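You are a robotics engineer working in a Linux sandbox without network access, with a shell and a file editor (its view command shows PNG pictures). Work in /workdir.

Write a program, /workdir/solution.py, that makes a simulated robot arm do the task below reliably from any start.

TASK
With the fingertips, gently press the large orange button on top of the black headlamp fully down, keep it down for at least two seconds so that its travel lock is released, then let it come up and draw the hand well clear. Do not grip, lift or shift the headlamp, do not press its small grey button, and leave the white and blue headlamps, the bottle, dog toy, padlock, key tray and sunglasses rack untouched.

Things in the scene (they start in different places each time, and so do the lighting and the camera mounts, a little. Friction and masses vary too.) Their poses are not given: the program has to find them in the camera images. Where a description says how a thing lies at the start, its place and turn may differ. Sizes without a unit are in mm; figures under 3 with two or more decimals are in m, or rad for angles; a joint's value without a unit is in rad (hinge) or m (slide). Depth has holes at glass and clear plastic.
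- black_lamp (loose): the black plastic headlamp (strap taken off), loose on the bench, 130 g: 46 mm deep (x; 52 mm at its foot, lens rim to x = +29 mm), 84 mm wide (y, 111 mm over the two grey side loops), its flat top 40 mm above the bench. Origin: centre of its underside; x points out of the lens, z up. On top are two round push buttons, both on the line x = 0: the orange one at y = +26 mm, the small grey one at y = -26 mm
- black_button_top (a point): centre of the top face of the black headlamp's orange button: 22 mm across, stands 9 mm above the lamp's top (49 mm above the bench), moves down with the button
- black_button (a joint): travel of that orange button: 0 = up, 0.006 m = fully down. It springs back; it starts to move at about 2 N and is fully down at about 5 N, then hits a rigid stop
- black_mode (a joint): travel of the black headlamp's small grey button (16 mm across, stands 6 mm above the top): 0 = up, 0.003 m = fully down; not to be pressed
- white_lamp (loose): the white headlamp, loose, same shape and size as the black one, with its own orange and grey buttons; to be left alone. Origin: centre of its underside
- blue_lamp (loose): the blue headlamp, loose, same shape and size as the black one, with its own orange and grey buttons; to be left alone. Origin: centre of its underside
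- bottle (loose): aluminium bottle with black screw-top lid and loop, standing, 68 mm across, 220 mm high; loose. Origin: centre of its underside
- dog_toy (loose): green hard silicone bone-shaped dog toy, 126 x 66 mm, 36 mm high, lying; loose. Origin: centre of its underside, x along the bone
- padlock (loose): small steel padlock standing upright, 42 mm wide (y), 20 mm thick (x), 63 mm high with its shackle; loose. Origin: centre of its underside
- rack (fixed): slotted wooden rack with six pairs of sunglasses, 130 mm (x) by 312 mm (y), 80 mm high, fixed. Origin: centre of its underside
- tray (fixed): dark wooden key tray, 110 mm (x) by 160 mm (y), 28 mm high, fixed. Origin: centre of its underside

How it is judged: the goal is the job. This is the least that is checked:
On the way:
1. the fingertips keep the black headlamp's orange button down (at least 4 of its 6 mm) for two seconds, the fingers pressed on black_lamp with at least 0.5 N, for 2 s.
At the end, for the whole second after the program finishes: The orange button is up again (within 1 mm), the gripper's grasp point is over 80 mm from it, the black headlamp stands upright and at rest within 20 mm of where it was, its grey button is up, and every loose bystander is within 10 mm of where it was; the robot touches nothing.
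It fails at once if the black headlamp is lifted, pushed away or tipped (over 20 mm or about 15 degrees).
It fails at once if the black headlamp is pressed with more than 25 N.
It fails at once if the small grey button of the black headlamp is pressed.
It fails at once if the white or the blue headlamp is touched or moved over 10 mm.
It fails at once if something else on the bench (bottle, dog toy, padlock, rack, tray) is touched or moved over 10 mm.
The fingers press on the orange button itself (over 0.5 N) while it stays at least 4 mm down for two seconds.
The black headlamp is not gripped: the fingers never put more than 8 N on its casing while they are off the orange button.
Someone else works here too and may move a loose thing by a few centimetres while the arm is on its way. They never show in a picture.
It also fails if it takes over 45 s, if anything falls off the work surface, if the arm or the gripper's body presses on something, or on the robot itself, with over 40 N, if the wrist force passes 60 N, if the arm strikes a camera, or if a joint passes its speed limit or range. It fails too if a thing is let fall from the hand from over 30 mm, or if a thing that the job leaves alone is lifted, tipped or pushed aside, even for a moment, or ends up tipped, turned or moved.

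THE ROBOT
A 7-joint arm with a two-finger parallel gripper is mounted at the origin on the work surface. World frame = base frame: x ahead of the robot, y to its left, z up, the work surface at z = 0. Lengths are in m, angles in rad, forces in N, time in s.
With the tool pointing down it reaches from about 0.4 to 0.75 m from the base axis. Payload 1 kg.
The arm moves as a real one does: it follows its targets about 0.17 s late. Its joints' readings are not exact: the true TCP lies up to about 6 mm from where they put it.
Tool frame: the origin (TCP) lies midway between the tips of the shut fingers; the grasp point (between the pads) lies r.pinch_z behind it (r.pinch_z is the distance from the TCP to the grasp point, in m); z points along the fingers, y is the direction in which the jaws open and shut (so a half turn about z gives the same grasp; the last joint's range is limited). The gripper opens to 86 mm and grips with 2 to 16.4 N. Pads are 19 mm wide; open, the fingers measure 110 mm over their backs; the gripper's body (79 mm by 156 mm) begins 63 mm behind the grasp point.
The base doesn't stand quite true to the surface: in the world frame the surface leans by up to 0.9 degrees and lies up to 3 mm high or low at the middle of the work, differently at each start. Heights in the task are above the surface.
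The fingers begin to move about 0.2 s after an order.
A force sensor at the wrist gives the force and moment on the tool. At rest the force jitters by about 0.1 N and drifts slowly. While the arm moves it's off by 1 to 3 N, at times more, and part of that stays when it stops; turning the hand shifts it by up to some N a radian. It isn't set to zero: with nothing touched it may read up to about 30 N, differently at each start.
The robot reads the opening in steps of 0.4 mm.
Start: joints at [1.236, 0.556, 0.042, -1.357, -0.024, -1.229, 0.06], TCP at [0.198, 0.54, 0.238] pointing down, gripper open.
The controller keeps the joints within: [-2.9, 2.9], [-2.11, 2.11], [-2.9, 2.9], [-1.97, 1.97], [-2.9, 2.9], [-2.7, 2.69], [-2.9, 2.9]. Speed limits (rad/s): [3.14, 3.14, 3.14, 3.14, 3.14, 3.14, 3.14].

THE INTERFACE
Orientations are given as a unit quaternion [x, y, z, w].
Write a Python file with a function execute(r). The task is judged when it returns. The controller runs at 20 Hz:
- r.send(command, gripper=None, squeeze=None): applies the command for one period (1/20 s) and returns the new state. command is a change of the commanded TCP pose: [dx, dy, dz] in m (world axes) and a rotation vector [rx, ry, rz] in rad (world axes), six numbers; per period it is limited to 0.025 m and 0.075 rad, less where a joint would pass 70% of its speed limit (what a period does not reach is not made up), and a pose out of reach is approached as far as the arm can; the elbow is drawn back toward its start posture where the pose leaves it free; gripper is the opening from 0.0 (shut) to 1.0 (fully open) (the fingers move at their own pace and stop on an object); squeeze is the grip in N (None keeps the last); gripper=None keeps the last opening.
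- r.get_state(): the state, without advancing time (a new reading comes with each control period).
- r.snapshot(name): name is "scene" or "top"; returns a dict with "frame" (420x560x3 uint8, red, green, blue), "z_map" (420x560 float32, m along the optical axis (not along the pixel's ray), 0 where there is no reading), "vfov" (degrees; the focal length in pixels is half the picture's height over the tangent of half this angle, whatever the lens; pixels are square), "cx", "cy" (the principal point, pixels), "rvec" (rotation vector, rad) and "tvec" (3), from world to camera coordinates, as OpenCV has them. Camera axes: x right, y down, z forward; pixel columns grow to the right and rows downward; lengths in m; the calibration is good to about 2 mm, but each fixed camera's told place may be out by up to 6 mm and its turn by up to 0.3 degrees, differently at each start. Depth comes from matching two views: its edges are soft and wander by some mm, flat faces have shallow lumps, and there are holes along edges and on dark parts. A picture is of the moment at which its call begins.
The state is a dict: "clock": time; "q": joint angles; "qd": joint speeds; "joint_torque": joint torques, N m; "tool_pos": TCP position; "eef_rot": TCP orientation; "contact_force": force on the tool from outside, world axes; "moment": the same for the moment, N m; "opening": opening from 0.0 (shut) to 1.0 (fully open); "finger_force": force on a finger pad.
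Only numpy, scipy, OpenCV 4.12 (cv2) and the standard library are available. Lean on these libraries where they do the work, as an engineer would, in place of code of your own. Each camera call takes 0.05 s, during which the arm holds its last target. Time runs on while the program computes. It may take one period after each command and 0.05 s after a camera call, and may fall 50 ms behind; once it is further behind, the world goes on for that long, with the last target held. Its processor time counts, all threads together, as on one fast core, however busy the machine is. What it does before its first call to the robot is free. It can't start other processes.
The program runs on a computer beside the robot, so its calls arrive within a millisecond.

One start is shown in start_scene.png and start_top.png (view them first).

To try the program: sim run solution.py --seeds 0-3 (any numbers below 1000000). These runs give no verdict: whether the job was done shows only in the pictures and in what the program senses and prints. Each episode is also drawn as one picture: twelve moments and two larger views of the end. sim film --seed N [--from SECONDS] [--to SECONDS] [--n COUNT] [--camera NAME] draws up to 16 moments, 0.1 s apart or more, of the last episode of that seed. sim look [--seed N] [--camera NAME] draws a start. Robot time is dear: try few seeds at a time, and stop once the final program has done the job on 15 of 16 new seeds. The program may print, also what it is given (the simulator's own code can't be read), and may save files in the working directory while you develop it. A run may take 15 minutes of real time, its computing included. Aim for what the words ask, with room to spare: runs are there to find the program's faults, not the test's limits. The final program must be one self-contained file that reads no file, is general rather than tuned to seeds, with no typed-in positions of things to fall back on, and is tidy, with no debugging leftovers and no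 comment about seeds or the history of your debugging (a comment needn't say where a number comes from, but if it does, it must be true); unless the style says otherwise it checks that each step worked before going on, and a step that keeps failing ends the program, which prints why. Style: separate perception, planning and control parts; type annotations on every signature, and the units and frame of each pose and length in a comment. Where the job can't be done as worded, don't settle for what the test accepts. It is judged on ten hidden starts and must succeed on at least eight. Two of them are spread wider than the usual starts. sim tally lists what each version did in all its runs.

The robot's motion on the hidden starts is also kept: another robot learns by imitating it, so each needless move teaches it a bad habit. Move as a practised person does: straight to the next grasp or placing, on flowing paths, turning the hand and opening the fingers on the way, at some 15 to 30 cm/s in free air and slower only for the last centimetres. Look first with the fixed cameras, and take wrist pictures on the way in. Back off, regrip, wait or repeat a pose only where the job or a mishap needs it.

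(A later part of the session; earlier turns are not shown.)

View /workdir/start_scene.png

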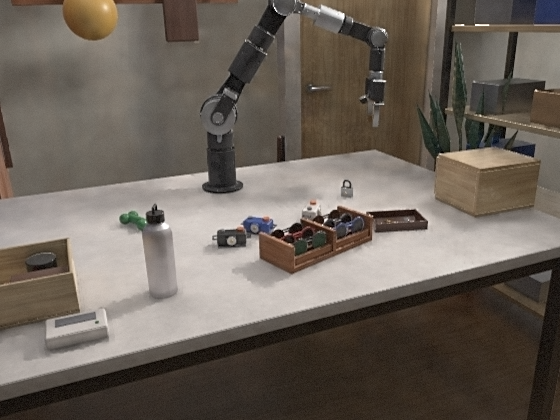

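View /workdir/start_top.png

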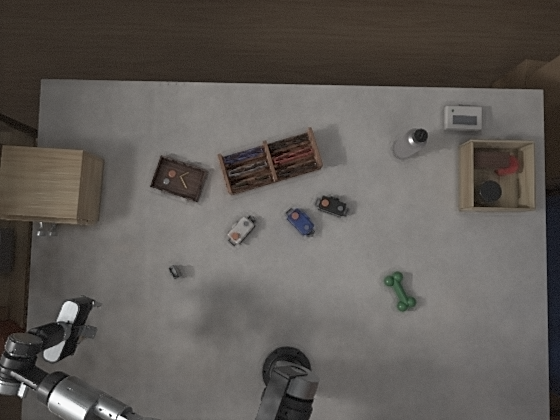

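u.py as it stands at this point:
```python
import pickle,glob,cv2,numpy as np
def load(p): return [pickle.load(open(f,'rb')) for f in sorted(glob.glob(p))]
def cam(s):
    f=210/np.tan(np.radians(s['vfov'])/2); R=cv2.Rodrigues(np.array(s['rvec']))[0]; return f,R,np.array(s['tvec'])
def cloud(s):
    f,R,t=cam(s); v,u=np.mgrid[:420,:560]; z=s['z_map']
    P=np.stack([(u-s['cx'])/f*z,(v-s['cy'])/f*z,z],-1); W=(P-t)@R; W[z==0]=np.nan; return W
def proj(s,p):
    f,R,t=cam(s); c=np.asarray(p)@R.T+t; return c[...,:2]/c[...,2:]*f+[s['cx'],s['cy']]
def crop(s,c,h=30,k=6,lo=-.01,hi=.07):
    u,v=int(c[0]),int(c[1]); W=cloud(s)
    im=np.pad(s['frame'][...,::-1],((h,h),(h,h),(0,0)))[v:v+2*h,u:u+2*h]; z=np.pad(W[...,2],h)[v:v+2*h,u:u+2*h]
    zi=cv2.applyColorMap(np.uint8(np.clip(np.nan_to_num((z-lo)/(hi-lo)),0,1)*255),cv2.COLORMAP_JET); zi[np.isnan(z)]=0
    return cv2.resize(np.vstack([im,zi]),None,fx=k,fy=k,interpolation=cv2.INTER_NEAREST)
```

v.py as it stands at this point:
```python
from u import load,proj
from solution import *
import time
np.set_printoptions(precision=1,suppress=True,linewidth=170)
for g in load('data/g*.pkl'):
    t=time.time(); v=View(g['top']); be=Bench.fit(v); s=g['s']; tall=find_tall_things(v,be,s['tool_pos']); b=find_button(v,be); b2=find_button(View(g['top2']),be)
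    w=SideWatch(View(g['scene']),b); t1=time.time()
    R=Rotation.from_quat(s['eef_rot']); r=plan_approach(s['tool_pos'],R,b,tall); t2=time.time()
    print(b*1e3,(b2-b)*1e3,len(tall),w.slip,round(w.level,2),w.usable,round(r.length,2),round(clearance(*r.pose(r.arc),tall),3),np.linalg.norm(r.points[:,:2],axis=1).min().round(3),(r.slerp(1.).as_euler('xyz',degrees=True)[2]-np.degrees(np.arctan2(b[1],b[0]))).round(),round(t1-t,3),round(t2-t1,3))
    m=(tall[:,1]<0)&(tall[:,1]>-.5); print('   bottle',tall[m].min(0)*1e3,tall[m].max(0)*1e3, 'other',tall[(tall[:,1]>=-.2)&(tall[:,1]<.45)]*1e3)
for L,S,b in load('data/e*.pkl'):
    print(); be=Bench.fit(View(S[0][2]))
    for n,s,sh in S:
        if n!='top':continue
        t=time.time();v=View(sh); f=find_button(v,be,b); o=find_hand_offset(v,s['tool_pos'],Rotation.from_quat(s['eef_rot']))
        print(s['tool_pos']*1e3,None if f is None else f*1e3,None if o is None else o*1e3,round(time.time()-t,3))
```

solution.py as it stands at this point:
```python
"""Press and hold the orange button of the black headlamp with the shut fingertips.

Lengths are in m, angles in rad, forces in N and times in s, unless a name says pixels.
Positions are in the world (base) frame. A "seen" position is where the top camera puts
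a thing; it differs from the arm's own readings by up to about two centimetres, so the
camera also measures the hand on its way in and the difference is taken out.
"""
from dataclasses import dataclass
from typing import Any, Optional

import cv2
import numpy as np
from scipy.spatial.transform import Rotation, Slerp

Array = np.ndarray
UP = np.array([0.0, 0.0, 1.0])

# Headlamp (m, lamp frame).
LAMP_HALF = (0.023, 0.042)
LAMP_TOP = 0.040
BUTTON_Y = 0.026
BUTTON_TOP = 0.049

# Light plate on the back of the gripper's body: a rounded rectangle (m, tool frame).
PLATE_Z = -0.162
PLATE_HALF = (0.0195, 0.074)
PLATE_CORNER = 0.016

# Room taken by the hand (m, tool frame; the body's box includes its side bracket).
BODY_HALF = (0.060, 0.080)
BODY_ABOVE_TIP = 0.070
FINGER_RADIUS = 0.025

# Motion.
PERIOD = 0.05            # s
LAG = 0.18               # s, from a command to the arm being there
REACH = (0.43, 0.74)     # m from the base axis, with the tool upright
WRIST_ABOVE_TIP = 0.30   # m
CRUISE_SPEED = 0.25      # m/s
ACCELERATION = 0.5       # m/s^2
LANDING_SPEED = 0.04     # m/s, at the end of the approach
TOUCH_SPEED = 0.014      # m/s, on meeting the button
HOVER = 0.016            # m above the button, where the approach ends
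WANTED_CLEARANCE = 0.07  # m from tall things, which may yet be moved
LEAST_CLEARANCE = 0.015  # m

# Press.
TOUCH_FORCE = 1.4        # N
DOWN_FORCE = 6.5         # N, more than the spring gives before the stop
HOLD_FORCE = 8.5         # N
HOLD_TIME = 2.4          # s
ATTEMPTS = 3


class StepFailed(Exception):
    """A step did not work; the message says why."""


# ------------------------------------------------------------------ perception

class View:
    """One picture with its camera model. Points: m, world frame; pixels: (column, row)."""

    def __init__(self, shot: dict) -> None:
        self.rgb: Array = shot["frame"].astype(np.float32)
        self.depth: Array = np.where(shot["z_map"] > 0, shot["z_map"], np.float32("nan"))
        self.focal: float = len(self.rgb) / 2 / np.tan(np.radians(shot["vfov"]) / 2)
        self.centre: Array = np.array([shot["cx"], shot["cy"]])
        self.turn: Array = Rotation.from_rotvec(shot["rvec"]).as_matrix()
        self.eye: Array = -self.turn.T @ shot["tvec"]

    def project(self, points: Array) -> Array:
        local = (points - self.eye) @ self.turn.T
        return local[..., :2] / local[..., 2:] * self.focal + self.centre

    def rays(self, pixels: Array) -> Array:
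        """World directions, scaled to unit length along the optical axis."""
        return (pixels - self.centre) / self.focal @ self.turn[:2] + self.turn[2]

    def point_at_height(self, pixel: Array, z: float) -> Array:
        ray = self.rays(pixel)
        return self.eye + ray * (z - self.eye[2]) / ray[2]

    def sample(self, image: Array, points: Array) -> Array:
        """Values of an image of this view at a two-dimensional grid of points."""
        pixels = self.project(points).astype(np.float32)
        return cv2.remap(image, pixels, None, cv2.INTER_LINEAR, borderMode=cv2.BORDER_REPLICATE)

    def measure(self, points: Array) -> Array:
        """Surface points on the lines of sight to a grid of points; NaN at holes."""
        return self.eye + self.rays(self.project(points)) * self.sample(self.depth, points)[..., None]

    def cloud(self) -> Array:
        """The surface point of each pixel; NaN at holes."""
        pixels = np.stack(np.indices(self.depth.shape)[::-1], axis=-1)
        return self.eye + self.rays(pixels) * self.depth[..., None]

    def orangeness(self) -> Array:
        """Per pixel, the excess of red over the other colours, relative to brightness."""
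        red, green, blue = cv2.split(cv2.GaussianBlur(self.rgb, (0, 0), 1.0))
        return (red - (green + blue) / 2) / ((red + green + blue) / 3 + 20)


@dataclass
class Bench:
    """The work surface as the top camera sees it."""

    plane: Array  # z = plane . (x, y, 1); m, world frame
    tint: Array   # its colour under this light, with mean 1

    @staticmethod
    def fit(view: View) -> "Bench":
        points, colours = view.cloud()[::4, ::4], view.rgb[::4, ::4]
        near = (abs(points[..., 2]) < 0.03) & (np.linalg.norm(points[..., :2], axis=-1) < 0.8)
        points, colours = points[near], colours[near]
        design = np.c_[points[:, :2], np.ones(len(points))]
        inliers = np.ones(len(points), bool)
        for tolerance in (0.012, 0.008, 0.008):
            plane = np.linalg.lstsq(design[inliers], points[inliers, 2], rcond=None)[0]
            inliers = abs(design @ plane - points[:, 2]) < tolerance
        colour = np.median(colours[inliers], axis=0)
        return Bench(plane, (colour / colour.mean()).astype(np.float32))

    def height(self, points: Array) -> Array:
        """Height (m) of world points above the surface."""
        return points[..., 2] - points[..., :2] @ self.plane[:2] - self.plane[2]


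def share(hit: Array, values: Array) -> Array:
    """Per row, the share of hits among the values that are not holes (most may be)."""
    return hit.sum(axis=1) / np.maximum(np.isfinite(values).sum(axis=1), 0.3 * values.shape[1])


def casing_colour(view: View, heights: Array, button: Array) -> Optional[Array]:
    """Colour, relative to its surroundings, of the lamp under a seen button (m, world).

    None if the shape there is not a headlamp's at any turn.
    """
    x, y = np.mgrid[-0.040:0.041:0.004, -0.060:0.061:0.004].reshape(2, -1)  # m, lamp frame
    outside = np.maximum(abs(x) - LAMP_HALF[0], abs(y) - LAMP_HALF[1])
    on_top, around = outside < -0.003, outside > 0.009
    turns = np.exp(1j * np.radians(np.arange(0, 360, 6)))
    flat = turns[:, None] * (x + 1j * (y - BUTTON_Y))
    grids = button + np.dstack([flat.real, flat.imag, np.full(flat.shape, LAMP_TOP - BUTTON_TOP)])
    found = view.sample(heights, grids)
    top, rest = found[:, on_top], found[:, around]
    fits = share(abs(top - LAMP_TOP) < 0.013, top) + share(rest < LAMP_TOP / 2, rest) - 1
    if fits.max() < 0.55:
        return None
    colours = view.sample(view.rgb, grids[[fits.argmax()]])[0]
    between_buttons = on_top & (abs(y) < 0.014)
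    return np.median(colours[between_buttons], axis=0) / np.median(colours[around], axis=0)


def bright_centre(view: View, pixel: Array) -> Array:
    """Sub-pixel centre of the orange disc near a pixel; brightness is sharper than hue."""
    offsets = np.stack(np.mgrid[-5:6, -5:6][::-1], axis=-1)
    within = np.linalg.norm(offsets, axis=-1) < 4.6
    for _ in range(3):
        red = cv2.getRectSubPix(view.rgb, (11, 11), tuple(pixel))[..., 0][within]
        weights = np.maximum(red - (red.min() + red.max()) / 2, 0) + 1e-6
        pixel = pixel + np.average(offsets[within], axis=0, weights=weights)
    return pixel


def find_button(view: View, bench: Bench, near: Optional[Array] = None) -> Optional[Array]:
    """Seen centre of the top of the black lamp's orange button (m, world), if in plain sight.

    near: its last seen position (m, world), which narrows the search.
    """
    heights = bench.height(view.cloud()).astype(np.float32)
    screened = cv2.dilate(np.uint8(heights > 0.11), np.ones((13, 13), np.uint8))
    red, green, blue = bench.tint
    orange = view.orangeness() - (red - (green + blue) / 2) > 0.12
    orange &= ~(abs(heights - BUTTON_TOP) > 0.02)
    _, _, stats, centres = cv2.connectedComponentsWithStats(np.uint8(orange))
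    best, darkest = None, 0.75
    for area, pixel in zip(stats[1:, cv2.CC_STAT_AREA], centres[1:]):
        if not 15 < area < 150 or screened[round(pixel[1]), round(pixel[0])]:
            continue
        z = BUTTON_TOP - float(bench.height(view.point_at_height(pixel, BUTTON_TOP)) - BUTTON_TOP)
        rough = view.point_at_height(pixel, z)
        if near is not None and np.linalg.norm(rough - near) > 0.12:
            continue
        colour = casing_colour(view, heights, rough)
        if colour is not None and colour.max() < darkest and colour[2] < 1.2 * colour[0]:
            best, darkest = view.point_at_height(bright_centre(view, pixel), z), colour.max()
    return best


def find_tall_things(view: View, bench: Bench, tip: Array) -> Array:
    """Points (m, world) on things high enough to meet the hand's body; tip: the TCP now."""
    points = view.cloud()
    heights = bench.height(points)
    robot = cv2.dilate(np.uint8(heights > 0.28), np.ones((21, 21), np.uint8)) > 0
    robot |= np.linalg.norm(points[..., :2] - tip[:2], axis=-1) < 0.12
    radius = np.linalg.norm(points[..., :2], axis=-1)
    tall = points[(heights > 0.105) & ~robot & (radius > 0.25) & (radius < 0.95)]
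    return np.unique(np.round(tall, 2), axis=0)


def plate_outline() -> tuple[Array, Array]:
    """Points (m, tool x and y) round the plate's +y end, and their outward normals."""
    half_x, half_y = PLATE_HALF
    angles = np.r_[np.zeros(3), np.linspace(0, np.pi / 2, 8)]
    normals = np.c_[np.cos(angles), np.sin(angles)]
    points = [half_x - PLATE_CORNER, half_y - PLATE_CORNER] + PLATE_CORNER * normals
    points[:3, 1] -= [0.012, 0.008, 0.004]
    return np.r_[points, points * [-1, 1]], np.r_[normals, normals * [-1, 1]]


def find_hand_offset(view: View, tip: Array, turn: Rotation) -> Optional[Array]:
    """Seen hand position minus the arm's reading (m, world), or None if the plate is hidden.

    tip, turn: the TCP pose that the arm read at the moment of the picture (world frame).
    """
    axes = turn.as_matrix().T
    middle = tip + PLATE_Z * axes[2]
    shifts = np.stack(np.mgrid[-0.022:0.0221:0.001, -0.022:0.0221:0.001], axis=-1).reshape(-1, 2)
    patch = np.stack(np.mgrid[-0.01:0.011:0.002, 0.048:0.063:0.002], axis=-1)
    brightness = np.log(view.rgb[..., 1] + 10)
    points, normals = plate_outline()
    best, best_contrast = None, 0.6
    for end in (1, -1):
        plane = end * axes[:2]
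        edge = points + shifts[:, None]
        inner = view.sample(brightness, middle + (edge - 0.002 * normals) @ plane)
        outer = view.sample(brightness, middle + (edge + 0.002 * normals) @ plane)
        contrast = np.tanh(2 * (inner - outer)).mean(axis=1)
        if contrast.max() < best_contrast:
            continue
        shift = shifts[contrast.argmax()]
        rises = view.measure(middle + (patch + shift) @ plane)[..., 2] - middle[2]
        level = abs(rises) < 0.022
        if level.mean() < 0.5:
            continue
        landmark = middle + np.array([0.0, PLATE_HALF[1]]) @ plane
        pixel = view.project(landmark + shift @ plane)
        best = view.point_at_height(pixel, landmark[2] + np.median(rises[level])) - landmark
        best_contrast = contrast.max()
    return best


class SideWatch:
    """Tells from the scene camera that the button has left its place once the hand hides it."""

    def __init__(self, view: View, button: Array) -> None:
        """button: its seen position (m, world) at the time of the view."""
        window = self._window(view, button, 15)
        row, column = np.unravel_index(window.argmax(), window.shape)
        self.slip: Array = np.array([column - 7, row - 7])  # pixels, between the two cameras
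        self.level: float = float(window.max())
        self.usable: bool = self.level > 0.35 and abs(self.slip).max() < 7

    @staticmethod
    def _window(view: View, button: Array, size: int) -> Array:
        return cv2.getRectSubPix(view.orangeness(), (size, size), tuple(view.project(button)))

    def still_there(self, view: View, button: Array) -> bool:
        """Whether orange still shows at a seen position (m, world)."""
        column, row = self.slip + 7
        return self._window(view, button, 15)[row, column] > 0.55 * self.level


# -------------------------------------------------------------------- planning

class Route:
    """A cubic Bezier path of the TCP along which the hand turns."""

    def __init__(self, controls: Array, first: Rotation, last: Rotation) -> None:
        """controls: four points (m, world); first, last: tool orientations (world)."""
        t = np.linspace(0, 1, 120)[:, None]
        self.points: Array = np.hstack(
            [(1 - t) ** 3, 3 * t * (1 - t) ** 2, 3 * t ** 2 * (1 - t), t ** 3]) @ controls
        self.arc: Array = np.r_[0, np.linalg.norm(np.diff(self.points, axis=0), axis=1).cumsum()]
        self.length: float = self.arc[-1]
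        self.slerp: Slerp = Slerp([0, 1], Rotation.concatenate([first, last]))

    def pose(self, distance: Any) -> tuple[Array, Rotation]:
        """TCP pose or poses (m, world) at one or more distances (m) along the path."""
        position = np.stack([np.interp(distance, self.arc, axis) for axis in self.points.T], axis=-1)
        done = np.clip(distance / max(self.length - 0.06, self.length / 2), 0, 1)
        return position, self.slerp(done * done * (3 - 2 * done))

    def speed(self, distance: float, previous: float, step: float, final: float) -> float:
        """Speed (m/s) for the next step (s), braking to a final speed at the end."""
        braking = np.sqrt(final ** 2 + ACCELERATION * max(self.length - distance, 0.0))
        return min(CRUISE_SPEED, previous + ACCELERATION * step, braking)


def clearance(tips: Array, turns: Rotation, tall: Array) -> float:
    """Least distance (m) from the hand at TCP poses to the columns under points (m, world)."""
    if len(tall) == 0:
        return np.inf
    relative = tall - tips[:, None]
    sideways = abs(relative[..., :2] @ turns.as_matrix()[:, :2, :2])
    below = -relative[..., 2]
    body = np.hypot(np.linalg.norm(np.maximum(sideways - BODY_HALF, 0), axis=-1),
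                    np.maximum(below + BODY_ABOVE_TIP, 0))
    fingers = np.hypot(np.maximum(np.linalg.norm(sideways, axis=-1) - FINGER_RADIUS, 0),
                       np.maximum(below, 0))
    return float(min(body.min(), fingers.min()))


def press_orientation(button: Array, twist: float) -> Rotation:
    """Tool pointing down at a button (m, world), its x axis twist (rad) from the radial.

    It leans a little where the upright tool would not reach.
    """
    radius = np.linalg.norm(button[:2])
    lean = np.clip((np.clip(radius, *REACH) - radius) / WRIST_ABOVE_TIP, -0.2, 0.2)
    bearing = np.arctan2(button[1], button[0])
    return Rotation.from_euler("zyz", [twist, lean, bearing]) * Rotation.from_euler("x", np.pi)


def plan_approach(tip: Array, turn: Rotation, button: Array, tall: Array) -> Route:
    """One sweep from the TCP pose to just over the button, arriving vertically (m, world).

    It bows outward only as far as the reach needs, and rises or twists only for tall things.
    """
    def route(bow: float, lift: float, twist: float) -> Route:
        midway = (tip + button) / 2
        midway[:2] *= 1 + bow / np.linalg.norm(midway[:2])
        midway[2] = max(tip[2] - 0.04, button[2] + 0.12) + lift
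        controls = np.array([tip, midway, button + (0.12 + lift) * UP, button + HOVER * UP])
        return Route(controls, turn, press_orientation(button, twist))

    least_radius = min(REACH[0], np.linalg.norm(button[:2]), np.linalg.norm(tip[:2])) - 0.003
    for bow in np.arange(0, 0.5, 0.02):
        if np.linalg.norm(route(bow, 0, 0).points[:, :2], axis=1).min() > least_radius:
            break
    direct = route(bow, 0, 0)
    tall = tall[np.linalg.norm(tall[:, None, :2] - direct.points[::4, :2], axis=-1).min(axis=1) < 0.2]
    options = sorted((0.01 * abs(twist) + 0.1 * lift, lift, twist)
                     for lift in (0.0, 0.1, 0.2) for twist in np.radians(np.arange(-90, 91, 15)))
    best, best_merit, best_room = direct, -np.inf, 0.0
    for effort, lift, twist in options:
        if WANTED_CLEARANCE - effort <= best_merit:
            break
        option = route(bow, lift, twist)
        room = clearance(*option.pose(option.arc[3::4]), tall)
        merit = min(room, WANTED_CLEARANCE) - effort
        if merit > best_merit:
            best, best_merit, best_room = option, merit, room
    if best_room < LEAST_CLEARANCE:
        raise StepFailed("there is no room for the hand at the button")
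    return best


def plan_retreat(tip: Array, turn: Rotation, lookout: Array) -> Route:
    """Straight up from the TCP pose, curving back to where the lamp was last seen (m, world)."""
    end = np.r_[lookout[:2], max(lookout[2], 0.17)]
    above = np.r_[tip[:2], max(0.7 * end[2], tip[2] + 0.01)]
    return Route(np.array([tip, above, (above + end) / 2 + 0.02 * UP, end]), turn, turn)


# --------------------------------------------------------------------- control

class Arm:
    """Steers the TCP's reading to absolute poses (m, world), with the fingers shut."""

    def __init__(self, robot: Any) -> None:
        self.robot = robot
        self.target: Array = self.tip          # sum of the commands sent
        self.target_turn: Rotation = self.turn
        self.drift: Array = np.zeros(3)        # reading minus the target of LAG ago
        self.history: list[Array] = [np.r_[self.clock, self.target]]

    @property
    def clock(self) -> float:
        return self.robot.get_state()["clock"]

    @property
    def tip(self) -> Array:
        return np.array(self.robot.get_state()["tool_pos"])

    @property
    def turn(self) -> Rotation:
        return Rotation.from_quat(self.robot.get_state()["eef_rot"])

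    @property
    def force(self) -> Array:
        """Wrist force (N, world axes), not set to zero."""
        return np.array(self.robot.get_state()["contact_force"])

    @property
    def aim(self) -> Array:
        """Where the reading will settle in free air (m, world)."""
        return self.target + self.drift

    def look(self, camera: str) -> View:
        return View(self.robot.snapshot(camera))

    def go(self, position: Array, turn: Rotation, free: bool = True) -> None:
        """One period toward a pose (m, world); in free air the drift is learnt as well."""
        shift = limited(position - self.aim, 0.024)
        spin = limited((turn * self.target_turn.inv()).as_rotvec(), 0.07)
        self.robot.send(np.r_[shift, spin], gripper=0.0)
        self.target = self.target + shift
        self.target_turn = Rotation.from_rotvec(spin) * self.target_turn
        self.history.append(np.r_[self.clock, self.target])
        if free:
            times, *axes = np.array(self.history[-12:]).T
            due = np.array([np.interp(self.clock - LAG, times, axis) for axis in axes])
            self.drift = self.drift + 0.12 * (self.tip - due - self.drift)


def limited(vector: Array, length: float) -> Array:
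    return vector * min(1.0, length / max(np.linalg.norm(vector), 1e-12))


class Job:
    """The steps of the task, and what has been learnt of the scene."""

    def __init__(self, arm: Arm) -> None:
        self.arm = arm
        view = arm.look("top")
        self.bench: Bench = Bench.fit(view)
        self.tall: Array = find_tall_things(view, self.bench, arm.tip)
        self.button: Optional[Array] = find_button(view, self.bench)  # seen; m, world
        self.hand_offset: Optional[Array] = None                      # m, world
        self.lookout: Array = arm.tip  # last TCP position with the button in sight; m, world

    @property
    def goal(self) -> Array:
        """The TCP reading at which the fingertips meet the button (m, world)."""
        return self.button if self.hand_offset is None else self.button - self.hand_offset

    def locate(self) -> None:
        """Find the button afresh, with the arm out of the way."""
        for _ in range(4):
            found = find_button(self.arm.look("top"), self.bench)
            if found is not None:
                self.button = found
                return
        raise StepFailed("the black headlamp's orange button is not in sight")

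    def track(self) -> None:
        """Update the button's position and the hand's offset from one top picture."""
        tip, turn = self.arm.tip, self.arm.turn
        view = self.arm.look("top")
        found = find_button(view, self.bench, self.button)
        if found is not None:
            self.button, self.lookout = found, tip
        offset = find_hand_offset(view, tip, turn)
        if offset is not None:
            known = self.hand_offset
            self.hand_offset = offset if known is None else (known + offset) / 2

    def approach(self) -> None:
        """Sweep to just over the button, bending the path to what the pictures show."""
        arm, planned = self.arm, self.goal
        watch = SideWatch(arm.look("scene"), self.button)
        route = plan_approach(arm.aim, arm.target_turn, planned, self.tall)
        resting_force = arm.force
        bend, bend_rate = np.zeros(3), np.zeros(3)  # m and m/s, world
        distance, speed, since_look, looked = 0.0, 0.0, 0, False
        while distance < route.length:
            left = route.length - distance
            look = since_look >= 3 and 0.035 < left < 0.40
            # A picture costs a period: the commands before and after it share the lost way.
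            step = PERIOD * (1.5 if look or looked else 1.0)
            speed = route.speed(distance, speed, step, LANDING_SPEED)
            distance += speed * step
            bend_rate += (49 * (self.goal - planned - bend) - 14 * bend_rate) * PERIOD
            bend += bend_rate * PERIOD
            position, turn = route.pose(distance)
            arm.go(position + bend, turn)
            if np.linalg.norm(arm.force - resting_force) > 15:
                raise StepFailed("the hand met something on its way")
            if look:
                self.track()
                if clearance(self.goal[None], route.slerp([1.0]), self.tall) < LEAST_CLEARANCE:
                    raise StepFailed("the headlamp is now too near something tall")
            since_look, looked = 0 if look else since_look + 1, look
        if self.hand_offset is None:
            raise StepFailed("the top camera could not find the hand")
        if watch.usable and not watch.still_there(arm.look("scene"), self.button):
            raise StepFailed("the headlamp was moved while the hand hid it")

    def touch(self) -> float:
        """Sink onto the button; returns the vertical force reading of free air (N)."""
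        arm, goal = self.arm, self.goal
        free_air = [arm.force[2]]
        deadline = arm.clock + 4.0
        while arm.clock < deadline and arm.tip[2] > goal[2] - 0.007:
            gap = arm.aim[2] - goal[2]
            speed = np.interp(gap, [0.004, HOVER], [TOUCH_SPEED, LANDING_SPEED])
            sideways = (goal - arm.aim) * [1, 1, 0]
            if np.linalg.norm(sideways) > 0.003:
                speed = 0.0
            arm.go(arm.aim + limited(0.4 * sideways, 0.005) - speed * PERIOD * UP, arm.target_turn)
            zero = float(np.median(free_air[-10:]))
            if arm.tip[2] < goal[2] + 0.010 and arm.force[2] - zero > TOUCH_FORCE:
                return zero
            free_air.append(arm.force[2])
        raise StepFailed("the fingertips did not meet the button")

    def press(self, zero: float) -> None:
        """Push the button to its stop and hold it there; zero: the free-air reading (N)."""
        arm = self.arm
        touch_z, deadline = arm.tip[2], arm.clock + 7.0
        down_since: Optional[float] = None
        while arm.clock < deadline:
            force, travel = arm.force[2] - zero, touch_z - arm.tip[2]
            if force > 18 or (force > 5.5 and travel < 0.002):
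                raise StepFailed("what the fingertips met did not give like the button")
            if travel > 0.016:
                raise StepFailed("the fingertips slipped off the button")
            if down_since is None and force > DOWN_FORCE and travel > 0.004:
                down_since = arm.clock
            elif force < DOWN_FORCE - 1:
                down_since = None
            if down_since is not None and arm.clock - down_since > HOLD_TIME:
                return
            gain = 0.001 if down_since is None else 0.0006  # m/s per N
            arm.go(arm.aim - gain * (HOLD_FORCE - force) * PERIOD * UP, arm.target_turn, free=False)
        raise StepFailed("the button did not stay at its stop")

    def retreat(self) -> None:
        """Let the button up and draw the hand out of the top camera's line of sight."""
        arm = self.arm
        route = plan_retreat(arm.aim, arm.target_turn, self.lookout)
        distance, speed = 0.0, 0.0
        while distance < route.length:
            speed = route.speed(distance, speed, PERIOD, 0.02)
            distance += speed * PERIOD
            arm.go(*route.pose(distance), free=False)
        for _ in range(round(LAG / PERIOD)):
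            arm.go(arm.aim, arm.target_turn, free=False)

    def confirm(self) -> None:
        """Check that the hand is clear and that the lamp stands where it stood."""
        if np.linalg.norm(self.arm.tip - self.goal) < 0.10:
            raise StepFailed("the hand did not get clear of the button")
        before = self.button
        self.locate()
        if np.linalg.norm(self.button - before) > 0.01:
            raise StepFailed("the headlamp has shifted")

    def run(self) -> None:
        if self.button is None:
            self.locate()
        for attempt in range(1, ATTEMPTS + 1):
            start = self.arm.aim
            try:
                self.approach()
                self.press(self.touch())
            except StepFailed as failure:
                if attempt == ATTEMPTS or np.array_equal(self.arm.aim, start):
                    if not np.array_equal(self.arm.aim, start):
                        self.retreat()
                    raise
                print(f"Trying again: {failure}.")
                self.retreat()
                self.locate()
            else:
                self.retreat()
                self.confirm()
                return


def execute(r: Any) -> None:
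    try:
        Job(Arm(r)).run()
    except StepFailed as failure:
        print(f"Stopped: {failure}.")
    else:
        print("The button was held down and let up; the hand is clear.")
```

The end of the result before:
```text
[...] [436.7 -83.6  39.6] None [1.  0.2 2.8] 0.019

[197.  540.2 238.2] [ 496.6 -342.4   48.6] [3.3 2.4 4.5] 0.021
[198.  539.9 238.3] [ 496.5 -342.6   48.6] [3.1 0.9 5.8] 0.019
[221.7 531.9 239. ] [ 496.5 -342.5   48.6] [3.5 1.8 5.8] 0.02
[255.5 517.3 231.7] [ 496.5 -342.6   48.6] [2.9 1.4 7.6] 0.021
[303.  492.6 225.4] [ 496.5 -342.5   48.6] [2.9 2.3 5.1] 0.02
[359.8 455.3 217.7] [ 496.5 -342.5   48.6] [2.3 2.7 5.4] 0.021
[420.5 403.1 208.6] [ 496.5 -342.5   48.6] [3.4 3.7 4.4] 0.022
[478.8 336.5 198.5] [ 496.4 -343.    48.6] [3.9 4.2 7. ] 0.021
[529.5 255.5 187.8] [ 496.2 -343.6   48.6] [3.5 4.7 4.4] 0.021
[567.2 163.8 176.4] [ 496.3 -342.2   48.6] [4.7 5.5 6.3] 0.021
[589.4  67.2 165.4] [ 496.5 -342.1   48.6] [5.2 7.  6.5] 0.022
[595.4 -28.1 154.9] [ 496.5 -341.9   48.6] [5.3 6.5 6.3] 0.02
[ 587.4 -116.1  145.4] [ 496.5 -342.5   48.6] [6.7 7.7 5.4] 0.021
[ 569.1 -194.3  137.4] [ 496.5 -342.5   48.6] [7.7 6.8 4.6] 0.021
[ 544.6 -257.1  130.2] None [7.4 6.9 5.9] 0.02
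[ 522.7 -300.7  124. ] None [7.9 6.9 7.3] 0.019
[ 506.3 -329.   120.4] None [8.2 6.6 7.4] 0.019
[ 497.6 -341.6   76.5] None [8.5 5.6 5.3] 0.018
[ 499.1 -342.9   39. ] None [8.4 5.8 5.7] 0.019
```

```bash
cd /workdir; cat > v.py <<'E'
from u import *
from solution import *
T=[]
for g in load('data/g*.pkl'):
    v=View(g['top']); be=Bench.fit(v); b=find_button(v,be); sv=View(g['scene']); w=SideWatch(sv,b); p=sv.project(b)
    a=cv2.getRectSubPix(sv.rgb,(31,31),tuple(p))[...,::-1]; o=cv2.getRectSubPix(sv.orangeness(),(31,31),tuple(p))
    d=np.linalg.norm(sv.cloud()-b,axis=-1); u,vv=np.round(p).astype(int); d=d[vv-15:vv+16,u-15:u+16]
    di=cv2.applyColorMap(np.uint8(np.nan_to_num(np.clip(d/.1,0,1))*255),cv2.COLORMAP_JET); di[np.isnan(d)]=0
    a=np.uint8(a); a[15+w.slip[1],15+w.slip[0]]=(0,255,0)
    T.append(cv2.resize(np.vstack([a,cv2.applyColorMap(np.uint8(np.clip(o/.5,0,1)*255),cv2.COLORMAP_JET),di]),None,fx=7,fy=7,interpolation=0))
cv2.imwrite('b.png',np.hstack(T))
E
python v.py
```

View /workdir/b.png

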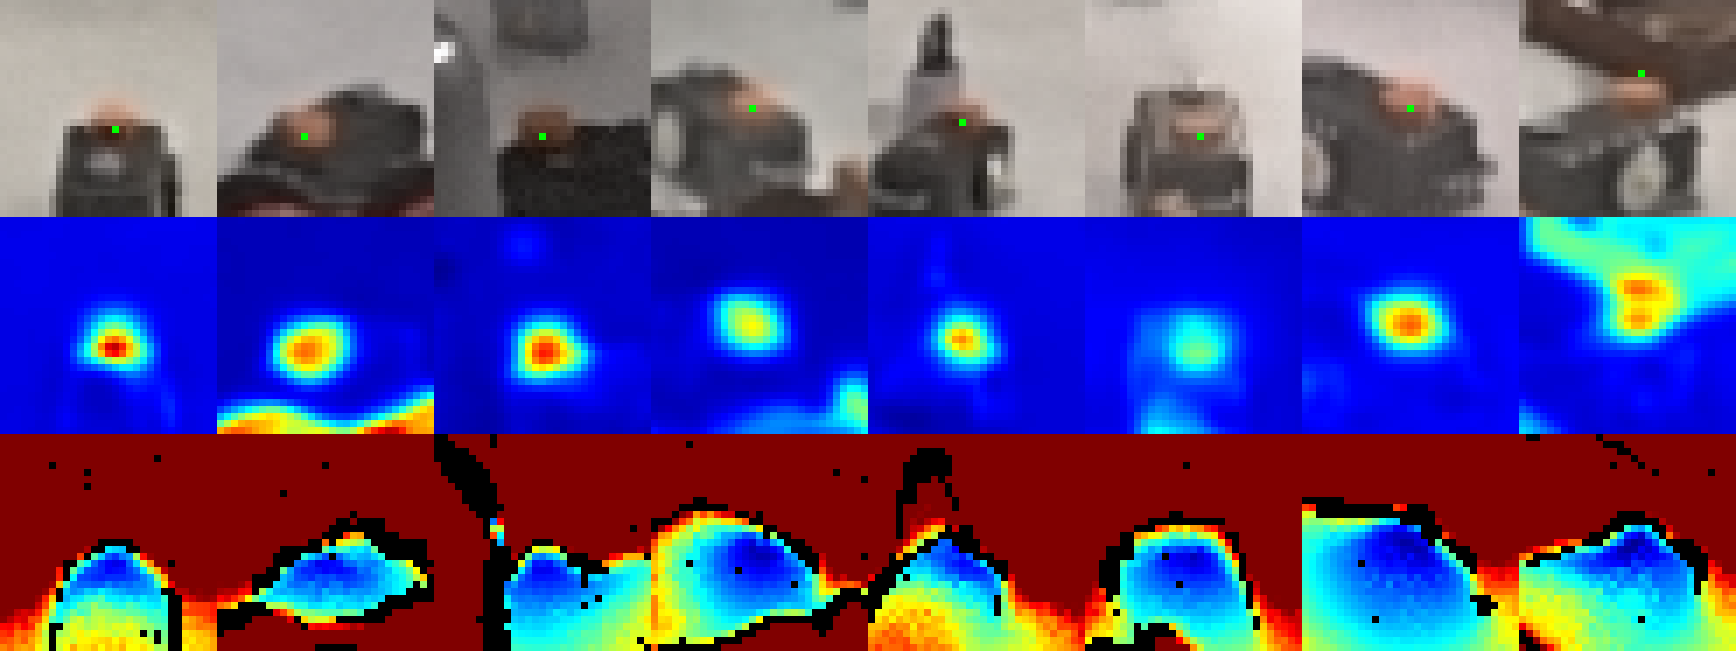

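```bash
cd /workdir; python - <<'E'
s=open('solution.py').read()
a=s.index('class SideWatch'); b=s.index('# -------------------------------------------------------------------- planning')
s=s[:a]+'''def find_side_offset(view: View, button: Array) -> Optional[Array]:
    """Where the scene camera sees orange near a seen button, relative to it (m, world axes).

    It stays the same for as long as the lamp does not move. None if there is no orange.
    """
    relative = view.cloud() - button
    orange = np.where(np.linalg.norm(relative, axis=-1) < 0.035, view.orangeness(), 0)
    if (orange > 0.15).sum() < 6:
        return None
    return np.median(relative[orange > 0.6 * orange.max()], axis=0)


'''+s[b:]
s=s.replace('watch = SideWatch(arm.look("scene"), self.button)','side_before = find_side_offset(arm.look("scene"), self.button)')
s=s.replace('''        if watch.usable and not watch.still_there(arm.look("scene"), self.button):
            raise StepFailed("the headlamp was moved while the hand hid it")
''','''        if side_before is not None:
            side_now = find_side_offset(arm.look("scene"), self.button)
            if side_now is None or np.linalg.norm(side_now - side_before) > 0.012:
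                raise StepFailed("the headlamp was moved while the hand hid it")
''')
open('solution.py','w').write(s)
E
cat > wrap.txt <<'E'

# ---- logging wrapper
import pickle,time
np.set_printoptions(precision=1,suppress=True,linewidth=200)
_exec=execute; _side=find_side_offset; _track=Job.track; _press=Job.press; _touch=Job.touch
class Rec:
    def __init__(s,r): s.r=r; s.L=[]; s.S=[]
    def get_state(s): return s.r.get_state()
    def send(s,c,**k):
        st=s.r.send(c,**k); s.L.append((c,st)); return st
    def snapshot(s,n):
        st=s.r.get_state(); sh=s.r.snapshot(n); s.S.append((n,st,sh)); return sh
def find_side_offset(v,b):
    o=_side(v,b); print('side',None if o is None else o*1e3); return o
def track(s):
    b,l=s.button,s.lookout; _track(s)
    if np.linalg.norm(b-s.button)>.003: print('MOVED',(s.button-b)*1e3,'t',round(s.arm.clock,2),'dist',round(np.linalg.norm((s.arm.tip-b)[:2]),3))
def press(s,z):
    t0=s.arm.clock; p=s.arm.tip; n=len(R.L)
    print('touch t %.2f'%t0,'button',s.button*1e3,'off',s.hand_offset*1e3,'err',(p-s.goal)*1e3,'lastseen %.3f'%np.linalg.norm((s.lookout-s.goal)[:2]),'q4 %.2f'%R.get_state()['q'][3])
    try: _press(s,z)
    finally:
        F=np.array([x[1]['contact_force'][2]-z for x in R.L[n:]]); Z=np.array([p[2]-x[1]['tool_pos'][2] for x in R.L[n:]])
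        if len(F): print('  F',F[::6],'max %.1f travel %.1f'%(F.max(),Z[-1]*1e3),'down for %.2f'%((Z>Z[-1]-.0005).sum()*.05))
    if SNAP: R.snapshot('scene')
Job.track=track; Job.press=press
SNAP=True
def execute(r):
    global R
    R=Rec(r)
    try: _exec(R)
    finally: pickle.dump((R.L,R.S),open('runs/%d.pkl'%time.time_ns(),'wb'))
E
mkdir -p runs; cat solution.py wrap.txt > dbg.py; sim run dbg.py --seeds 0-5
```

```text
seed 0: ran (10.02 s, 0.07 s of it while the program computed)
  peaks (forces smoothed over 0.04 s; joint_speed as a share of its limit): {'wrist_N': 18.65, 'joint_speed': 0.17}
  printed:
    side [-7.5 -1.2 -6. ]
    side [-10.2  -1.7  -5. ]
    touch t 3.67 button [483.1 149.5  60.2] off [3.5 3.1 8.1] err [-0.7  0.4  1. ] lastseen 0.128 q4 -1.75
      F [ 2.3  3.8  4.4  7.4 11.5 14.3 16.7 14.2  9.6  8.3  8.2  8.2] max 17.7 travel 5.8 down for 2.65
    The button was held down and let up; the hand is clear.
seed 1: ran (15.57 s, 0.07 s of it while the program computed)
  peaks (forces smoothed over 0.04 s; joint_speed as a share of its limit): {'wrist_N': 18.57, 'joint_speed': 0.18}
  printed:
    side [  0.1  -4.1 -13.7]
    side [  8.1  -7.3 -10.9]
    touch t 3.92 button [530.8  51.7  46.7] off [-5.  12.8  0.5] err [-0.2  1.1  3.3] lastseen 0.140 q4 -1.63
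      F [ 2.5  3.9  4.7  9.9 17.6] max 18.8 travel 6.3 down for 0.55
    Trying again: what the fingertips met did not give like the button.
    side [ 5.2 -8.8 -9.9]
    side [  2.9  -8.3 -12. ]
    touch t 9.12 button [528.2  50.1  46.7] off [-4.9 13.  -0.3] err [-0.5  0.4  2.3] lastseen 0.139 q4 -1.67
      F [ 2.5  3.6  4.9  6.2  8.9 10.5 11.7 12.5 13.3 13.5 13.4  9.6] max 13.6 travel 5.9 down for 2.65
    The button was held down and let up; the hand is clear.
seed 2: ran (11.57 s, 0.12 s of it while the program computed)
  peaks (forces smoothed over 0.04 s; joint_speed as a share of its limit): {'wrist_N': 8.17, 'joint_speed': 0.21}
  printed:
    side [  1.3   0.2 -13.4]
    side [  0.6   0.4 -13.8]
    touch t 5.38 button [ 496.5 -342.5   48.6] off [8.1 7.  6.3] err [0.8 0.7 2.6] lastseen 0.201 q4 -1.40
      F [3.2 5.1 8.2 8.5 8.6 8.5 8.4 8.6 8.4 8.5] max 8.7 travel 5.6 down for 2.55
    The button was held down and let up; the hand is clear.
seed 3: ran (10.73 s, 0.08 s of it while the program computed)
  peaks (forces smoothed over 0.04 s; joint_speed as a share of its limit): {'wrist_N': 10.39, 'joint_speed': 0.19}
  printed:
    side [ 1.3  2.  -9.4]
    side [  4.    2.5 -10.5]
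    touch t 4.33 button [433.  -85.7  43.5] off [1.2 0.  0.3] err [-1.   1.4  2.4] lastseen 0.136 q4 -1.90
      F [2.3 3.8 4.3 7.5 9.8 9.7 9.8 9.8 9.8 9.7 9.8 9.9] max 9.9 travel 5.9 down for 2.60
    The button was held down and let up; the hand is clear.
seed 4: ran (11.27 s, 0.07 s of it while the program computed)
  peaks (forces smoothed over 0.04 s; joint_speed as a share of its limit): {'wrist_N': 8.58, 'joint_speed': 0.18}
  printed:
    side [ 4.5 -4.1  3.1]
    side [ 2.2 -2.9  2.3]
    touch t 4.97 button [ 698.1 -111.6   48.9] off [-4.8  4.9 -1.7] err [0.1 1.  1.1] lastseen 0.142 q4 -0.95
      F [2.3 3.9 5.  8.1 8.5 8.4 8.3 8.4 8.4 8.5 8.4] max 8.6 travel 5.9 down for 2.65
    The button was held down and let up; the hand is clear.
seed 5: ran (8.87 s, 0.07 s of it while the program computed)
  peaks (forces smoothed over 0.04 s; joint_speed as a share of its limit): {'wrist_N': 9.61, 'joint_speed': 0.16}
  printed:
    side [ -6.   -5.9 -11.5]
    side [ -5.6  -3.4 -11. ]
    touch t 2.73 button [348.  327.   52.7] off [-1.7  1.5  1.9] err [-1.9 -0.7  1.5] lastseen 0.074 q4 -1.84
      F [2.4 3.4 4.5 8.1 9.1 9.  9.1 9.  9.  9.  9. ] max 9.2 travel 5.7 down for 2.65
    The button was held down and let up; the hand is clear.
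seed 0 drawn, picture: /workdir/pics/film_18_0.png
seed 1 drawn, picture: /workdir/pics/film_18_1.png
seed 2 drawn, picture: /workdir/pics/film_18_2.png
seed 3 drawn, picture: /workdir/pics/film_18_3.png
seed 4 drawn, picture: /workdir/pics/film_18_4.png
seed 5 drawn, picture: /workdir/pics/film_18_5.png
6 run
```

```bash
cd /workdir; cat > t.py <<'E'
from u import *
np.set_printoptions(precision=2,suppress=True,linewidth=170)
for L,S in load('runs/*.pkl'):
    p0=S[0][1]['tool_pos']; C=p0+np.cumsum([c[:3] for c,s in L],0); P=np.array([s['tool_pos'] for c,s in L]); F=np.array([s['contact_force'] for c,s in L]); t=np.array([s['clock'] for c,s in L])
    t0=[s['clock'] for n,s,sh in S if n=='scene'][1]; i0=np.searchsorted(t,t0); F-=F[i0+3]
    if F[:,2].max()<14 and P[:,1].min()>-.3: continue
    print()
    for i in range(i0-4,min(i0+72,len(L)),2): print('%.2f cz %.1f z %.1f'%(t[i],C[i,2]*1e3,P[i,2]*1e3),(P[i]-P[i0])[:2]*1e3,F[i],L[i][1]['joint_torque'][[1,3,5]])
E
python t.py
```

```text

2.67 cz 69.7 z 97.8 [-1.87  3.57] [-0.13 -0.5  -0.37] [-17.72   3.48   0.64]
2.77 cz 62.2 z 84.7 [-0.87  1.37] [ 0.35  0.65 -1.22] [-20.03   3.68   0.75]
2.87 cz 59.4 z 75.1 [0. 0.] [-0.39 -0.86 -0.2 ] [-21.01   3.75   0.67]
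3.02 cz 55.7 z 67.9 [ 0.67 -0.7 ] [-0.7  -0.99  0.25] [-19.31   3.51   0.7 ]
3.12 cz 52.7 z 65.0 [ 1.34 -0.6 ] [ 0.05 -0.28 -0.39] [-18.8    3.14   0.72]
3.22 cz 50.4 z 61.6 [ 1.24 -0.89] [-0.48 -0.77  0.13] [-19.65   3.22   0.82]
3.32 cz 48.7 z 58.8 [ 1.41 -1.2 ] [-0.21 -0.86 -0.19] [-19.79   3.17   0.64]
3.42 cz 47.3 z 56.7 [ 1.68 -1.64] [-0.85 -0.43 -0.  ] [-19.86   3.26   0.78]
3.52 cz 45.9 z 55.1 [ 2.04 -2.18] [-0.57 -0.02 -0.28] [-19.65   3.15   0.68]
3.62 cz 44.5 z 53.6 [ 2.3  -2.51] [-0.73 -0.33 -0.51] [-19.54   3.15   0.66]
3.72 cz 43.4 z 52.6 [ 2.35 -2.49] [-1.49 -0.06  2.14] [-18.07   2.97   1.04]
3.82 cz 42.8 z 51.3 [ 2.44 -2.56] [-1.07  0.06  2.73] [-18.96   2.97   0.93]
3.92 cz 42.3 z 50.5 [ 2.63 -2.68] [-1.43  0.13  2.93] [-18.39   2.77   0.92]
4.02 cz 41.7 z 49.8 [ 2.69 -2.7 ] [-1.82  0.46  3.68] [-18.04   2.77   0.98]
4.12 cz 41.3 z 49.2 [ 2.73 -2.73] [-1.5   0.16  3.96] [-18.08   2.67   1.09]
4.22 cz 40.8 z 48.7 [ 2.75 -2.75] [-1.39  0.43  4.39] [-17.97   2.63   1.02]
4.32 cz 40.4 z 48.2 [ 2.78 -2.74] [-1.47  0.61  4.33] [-17.85   2.6    0.97]
4.42 cz 40.0 z 47.8 [ 2.78 -2.74] [-1.72  0.64  4.5 ] [-17.77   2.65   0.95]
4.52 cz 39.6 z 47.4 [ 2.75 -2.74] [-1.77  0.53  5.57] [-17.71   2.56   1.08]
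4.62 cz 39.4 z 47.4 [ 2.76 -2.74] [-2.36  0.42  7.28] [-17.     2.34   1.19]
4.72 cz 39.3 z 47.4 [ 2.78 -2.74] [-2.69  0.64  8.76] [-16.93   2.22   1.36]
4.82 cz 39.4 z 47.3 [ 2.77 -2.72] [-3.    0.68 10.04] [-17.72   2.09   1.37]
4.92 cz 39.5 z 47.3 [ 2.78 -2.75] [-3.13  0.84 11.38] [-18.73   2.09   1.49]
5.02 cz 39.7 z 47.3 [ 2.77 -2.75] [-3.49  0.73 12.28] [-20.12   1.87   1.51]
5.12 cz 39.9 z 47.3 [ 2.81 -2.74] [-3.7   0.85 13.23] [-21.72   1.79   1.44]
5.22 cz 40.2 z 47.2 [ 2.78 -2.75] [-3.82  0.8  14.2 ] [-23.47   1.77   1.29]
5.32 cz 40.6 z 47.2 [ 2.81 -2.73] [-4.11  0.9  14.89] [-25.42   1.68   1.27]
5.42 cz 41.0 z 47.2 [ 2.77 -2.72] [-4.25  1.11 15.62] [-27.7    1.54   0.94]
5.52 cz 41.5 z 47.2 [ 2.8  -2.71] [-4.57  0.99 16.56] [-30.13   1.47   0.72]
5.62 cz 42.0 z 47.2 [ 2.81 -2.74] [-4.73  1.21 17.3 ] [-32.75   1.28   0.33]
5.72 cz 42.5 z 47.2 [ 2.8  -2.72] [-4.54  1.28 17.36] [-33.94   1.36   0.33]
5.82 cz 43.0 z 47.3 [ 2.81 -2.72] [-3.8   1.11 14.08] [-34.52   1.35   0.19]
5.92 cz 43.3 z 47.3 [ 2.78 -2.72] [-3.18  1.09 12.24] [-35.39   1.76  -0.03]
6.02 cz 43.5 z 47.3 [ 2.78 -2.74] [-2.85  1.17 10.57] [-35.88   1.79  -0.19]
6.12 cz 43.6 z 47.3 [ 2.77 -2.75] [-2.52  1.05  9.46] [-36.45   1.92  -0.29]
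6.22 cz 43.7 z 47.4 [ 2.77 -2.72] [-2.4   1.01  8.91] [-36.68   1.9   -0.34]
6.32 cz 43.7 z 47.4 [ 2.76 -2.73] [-2.17  0.99  8.46] [-36.79   1.89  -0.33]
6.42 cz 43.7 z 47.4 [ 2.78 -2.73] [-2.1   1.12  8.21] [-36.95   1.9   -0.24]

4.47 cz 67.2 z 85.5 [-3.76  9.46] [-2.07  0.67  0.39] [-23.7   11.19   0.82]
4.58 cz 59.5 z 74.9 [-0.61  3.27] [-0.04  0.59 -0.14] [-25.35  10.23   0.61]
4.67 cz 56.6 z 65.1 [0. 0.] [-0.37  0.05  0.06] [-27.74  10.77   0.66]
4.83 cz 52.9 z 58.6 [ 0.92 -3.07] [-0.33  0.66 -0.54] [-25.67   9.1    0.81]
4.92 cz 49.9 z 56.4 [ 2.61 -4.31] [-0.82  0.08 -0.41] [-24.95   5.63   0.63]
5.03 cz 47.5 z 53.9 [ 3.54 -5.69] [-0.11  0.06 -0.5 ] [-25.48   3.94   0.67]
5.12 cz 45.6 z 50.4 [ 1.61 -5.47] [-0.39 -0.29 -0.66] [-25.75   4.45   0.79]
5.22 cz 44.2 z 47.7 [ 0.03 -5.33] [-0.57  0.18 -0.48] [-26.31   4.46   0.71]
5.33 cz 42.8 z 45.5 [-0.97 -5.26] [-0.4   0.4   0.33] [-27.79   4.47   0.63]
5.42 cz 41.8 z 44.4 [-0.95 -5.29] [-0.62  1.16  2.69] [-29.02   3.66   0.86]
5.53 cz 41.2 z 42.6 [-0.96 -5.25] [-0.24  0.79  2.98] [-31.73   3.4    0.69]
5.62 cz 40.7 z 41.5 [-0.97 -5.26] [0.5  0.75 3.8 ] [-35.28   3.08   0.58]
5.72 cz 40.3 z 40.4 [-1.17 -5.25] [1.1  0.46 4.61] [-40.13   2.78   0.39]
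5.83 cz 40.0 z 39.4 [-1.58 -5.31] [1.05 1.04 7.63] [-45.32   2.15   0.38]
5.92 cz 40.0 z 39.4 [-1.6  -5.31] [0.47 0.91 7.22] [-42.33   2.18   0.49]
6.03 cz 39.9 z 39.4 [-1.57 -5.3 ] [0.75 1.25 7.68] [-42.15   2.2    0.55]
6.12 cz 39.9 z 39.4 [-1.55 -5.31] [0.78 1.32 7.89] [-41.86   2.09   0.56]
6.22 cz 39.9 z 39.4 [-1.56 -5.28] [0.68 1.41 8.02] [-41.79   2.17   0.64]
6.33 cz 39.9 z 39.3 [-1.59 -5.29] [0.7  1.32 7.99] [-41.89   2.06   0.66]
6.42 cz 39.9 z 39.4 [-1.56 -5.28] [0.69 1.26 7.97] [-41.74   2.23   0.69]
6.53 cz 39.9 z 39.3 [-1.56 -5.28] [0.64 1.32 7.99] [-41.8    2.16   0.6 ]
6.62 cz 39.9 z 39.4 [-1.55 -5.28] [0.74 1.27 8.07] [-41.79   2.12   0.53]
6.72 cz 39.9 z 39.4 [-1.55 -5.28] [0.58 1.46 7.97] [-41.79   2.19   0.64]
6.83 cz 39.9 z 39.3 [-1.57 -5.29] [0.58 1.34 8.05] [-41.8    2.14   0.66]
6.92 cz 39.9 z 39.3 [-1.56 -5.29] [0.79 1.54 8.04] [-41.71   2.22   0.66]
7.03 cz 39.9 z 39.3 [-1.54 -5.26] [0.72 1.56 7.9 ] [-41.74   2.12   0.57]
7.12 cz 39.9 z 39.3 [-1.56 -5.26] [0.73 1.42 7.94] [-41.81   2.14   0.68]
7.22 cz 39.9 z 39.3 [-1.54 -5.26] [0.62 1.42 7.89] [-41.74   2.16   0.56]
7.33 cz 39.9 z 39.3 [-1.54 -5.26] [0.71 1.42 7.99] [-41.63   2.16   0.62]
7.42 cz 39.9 z 39.3 [-1.56 -5.28] [0.61 1.46 7.96] [-41.65   2.2    0.62]
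7.53 cz 39.9 z 39.3 [-1.55 -5.27] [0.79 1.47 8.1 ] [-41.63   2.15   0.6 ]
7.62 cz 39.9 z 39.3 [-1.55 -5.25] [0.58 1.56 7.82] [-41.73   2.11   0.6 ]
7.72 cz 39.9 z 39.4 [-1.54 -5.27] [0.72 1.48 7.98] [-41.62   2.2    0.5 ]
7.83 cz 39.9 z 39.3 [-1.54 -5.25] [0.64 1.56 7.89] [-41.63   2.21   0.61]
7.92 cz 39.9 z 39.3 [-1.53 -5.24] [0.65 1.54 7.88] [-41.65   2.16   0.62]
8.03 cz 39.9 z 39.3 [-1.53 -5.23] [0.72 1.48 8.  ] [-41.65   2.04   0.68]
8.12 cz 39.9 z 39.3 [-1.54 -5.24] [0.8  1.59 8.  ] [-41.59   2.21   0.59]
8.22 cz 39.9 z 39.3 [-1.51 -5.25] [0.63 1.44 7.94] [-41.61   2.25   0.62]

3.07 cz 74.6 z 95.6 [-7.85  5.23] [-1.17 -0.75 -0.45] [-19.01  10.8    0.88]
3.17 cz 65.8 z 83.4 [-2.5   2.53] [ 0.08  0.01 -0.37] [-21.24   9.78   0.56]
3.27 cz 60.6 z 72.7 [0. 0.] [-0.11 -0.03 -1.19] [-23.16   8.49   0.69]
3.42 cz 56.8 z 64.1 [ 3.4  -1.44] [ 0.11  0.06 -0.07] [-22.45   4.54   0.74]
3.52 cz 53.7 z 61.0 [ 5.2  -1.65] [-0.43  0.13 -0.22] [-21.08   3.21   0.6 ]
3.62 cz 51.3 z 56.9 [ 3.4  -2.58] [ 0.12 -0.15 -1.09] [-22.01   3.97   0.76]
3.72 cz 49.5 z 53.8 [ 2.41 -3.48] [-0.11 -0.05 -0.61] [-21.73   3.92   0.74]
3.82 cz 48.0 z 51.4 [ 1.73 -4.13] [ 0.14  0.16 -0.85] [-21.72   3.78   0.65]
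3.92 cz 46.6 z 49.5 [ 1.36 -4.59] [-0.62  0.35  0.87] [-21.54   3.72   0.72]
4.02 cz 46.0 z 48.6 [ 1.35 -4.6 ] [-0.89  0.56  2.02] [-20.07   3.28   0.87]
4.12 cz 45.4 z 47.4 [ 1.35 -4.59] [-0.52  0.87  2.61] [-20.36   3.31   0.82]
4.22 cz 44.9 z 46.6 [ 1.32 -4.58] [-0.67  0.77  2.89] [-20.12   3.07   0.92]
4.32 cz 44.4 z 45.9 [ 1.32 -4.61] [-0.5   1.09  3.23] [-20.38   3.04   0.9 ]
4.42 cz 44.0 z 45.3 [ 1.35 -4.71] [-0.53  1.05  3.63] [-20.87   2.87   0.82]
4.52 cz 43.6 z 44.7 [ 1.36 -4.95] [-0.28  1.12  3.82] [-21.58   2.66   0.77]
4.62 cz 43.2 z 44.1 [ 1.35 -4.96] [-0.27  1.17  4.16] [-22.6    2.5    0.67]
4.72 cz 42.9 z 43.6 [ 1.34 -4.96] [-0.13  1.34  4.33] [-24.03   2.46   0.71]
4.82 cz 42.6 z 43.4 [ 1.35 -4.95] [-0.66  1.84  7.42] [-25.13   1.99   0.79]
4.92 cz 42.6 z 43.4 [ 1.35 -4.99] [-1.25  2.03 10.65] [-26.51   1.65   0.98]
5.02 cz 42.8 z 43.3 [ 1.36 -4.97] [-1.88  2.19 13.38] [-28.8    1.38   1.17]
5.12 cz 43.2 z 43.3 [ 1.36 -4.92] [-2.16  2.45 15.76] [-31.6    1.07   1.33]
5.22 cz 43.7 z 43.3 [ 1.39 -4.96] [-2.66  2.79 17.95] [-34.9    0.76   1.08]
5.32 cz 47.5 z 43.3 [ 1.37 -4.94] [-2.33  2.5  15.71] [-35.26   1.28   0.69]
5.42 cz 56.2 z 43.5 [ 1.34 -4.93] [0.37 1.41 4.19] [-42.11   2.56  -0.94]
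5.52 cz 69.7 z 48.1 [-0.2  -5.88] [0.98 0.12 2.37] [-46.91   4.15  -1.1 ]
5.62 cz 87.5 z 58.0 [-5.13 -5.98] [-1.27  0.5  -1.68] [-49.53   7.48  -0.59]
5.72 cz 108.1 z 75.1 [-6.73 -3.7 ] [-0.75 -1.01 -1.69] [-45.21   9.6   -0.81]
5.82 cz 126.7 z 94.0 [-10.76   6.46] [-0.56 -0.18 -1.47] [-44.5    7.53  -0.97]
5.92 cz 140.9 z 114.2 [-15.46  19.62] [-0.77  0.33 -0.96] [-41.15   3.58  -0.8 ]
6.02 cz 151.1 z 131.3 [-23.76  33.87] [-0.2   0.53 -0.19] [-37.86   3.94  -0.59]
6.12 cz 158.2 z 143.8 [-33.93  48.52] [ 0.    0.55 -0.24] [-37.21   4.54  -0.68]
6.22 cz 162.9 z 153.0 [-43.71  62.69] [-0.35  0.79  0.86] [-36.04   4.53  -0.62]
6.32 cz 165.9 z 159.4 [-52.74  75.5 ] [-0.63  0.04 -0.89] [-35.43   4.68  -0.67]
6.42 cz 167.6 z 163.7 [-60.76  86.13] [-0.13  0.42  0.12] [-35.16   4.91  -0.57]
6.52 cz 168.6 z 166.4 [-67.38  94.92] [-0.28 -0.49 -0.35] [-35.01   4.92  -0.69]
6.62 cz 169.0 z 167.9 [-72.62 102.13] [-0.36  0.26 -0.84] [-34.84   5.    -0.62]
6.72 cz 169.0 z 168.7 [-76.2  107.07] [-0.89 -0.68 -0.12] [-34.52   5.1   -0.68]
6.82 cz 169.0 z 169.1 [-77.71 108.75] [-0.09  0.04 -0.78] [-34.85   5.    -0.51]
```

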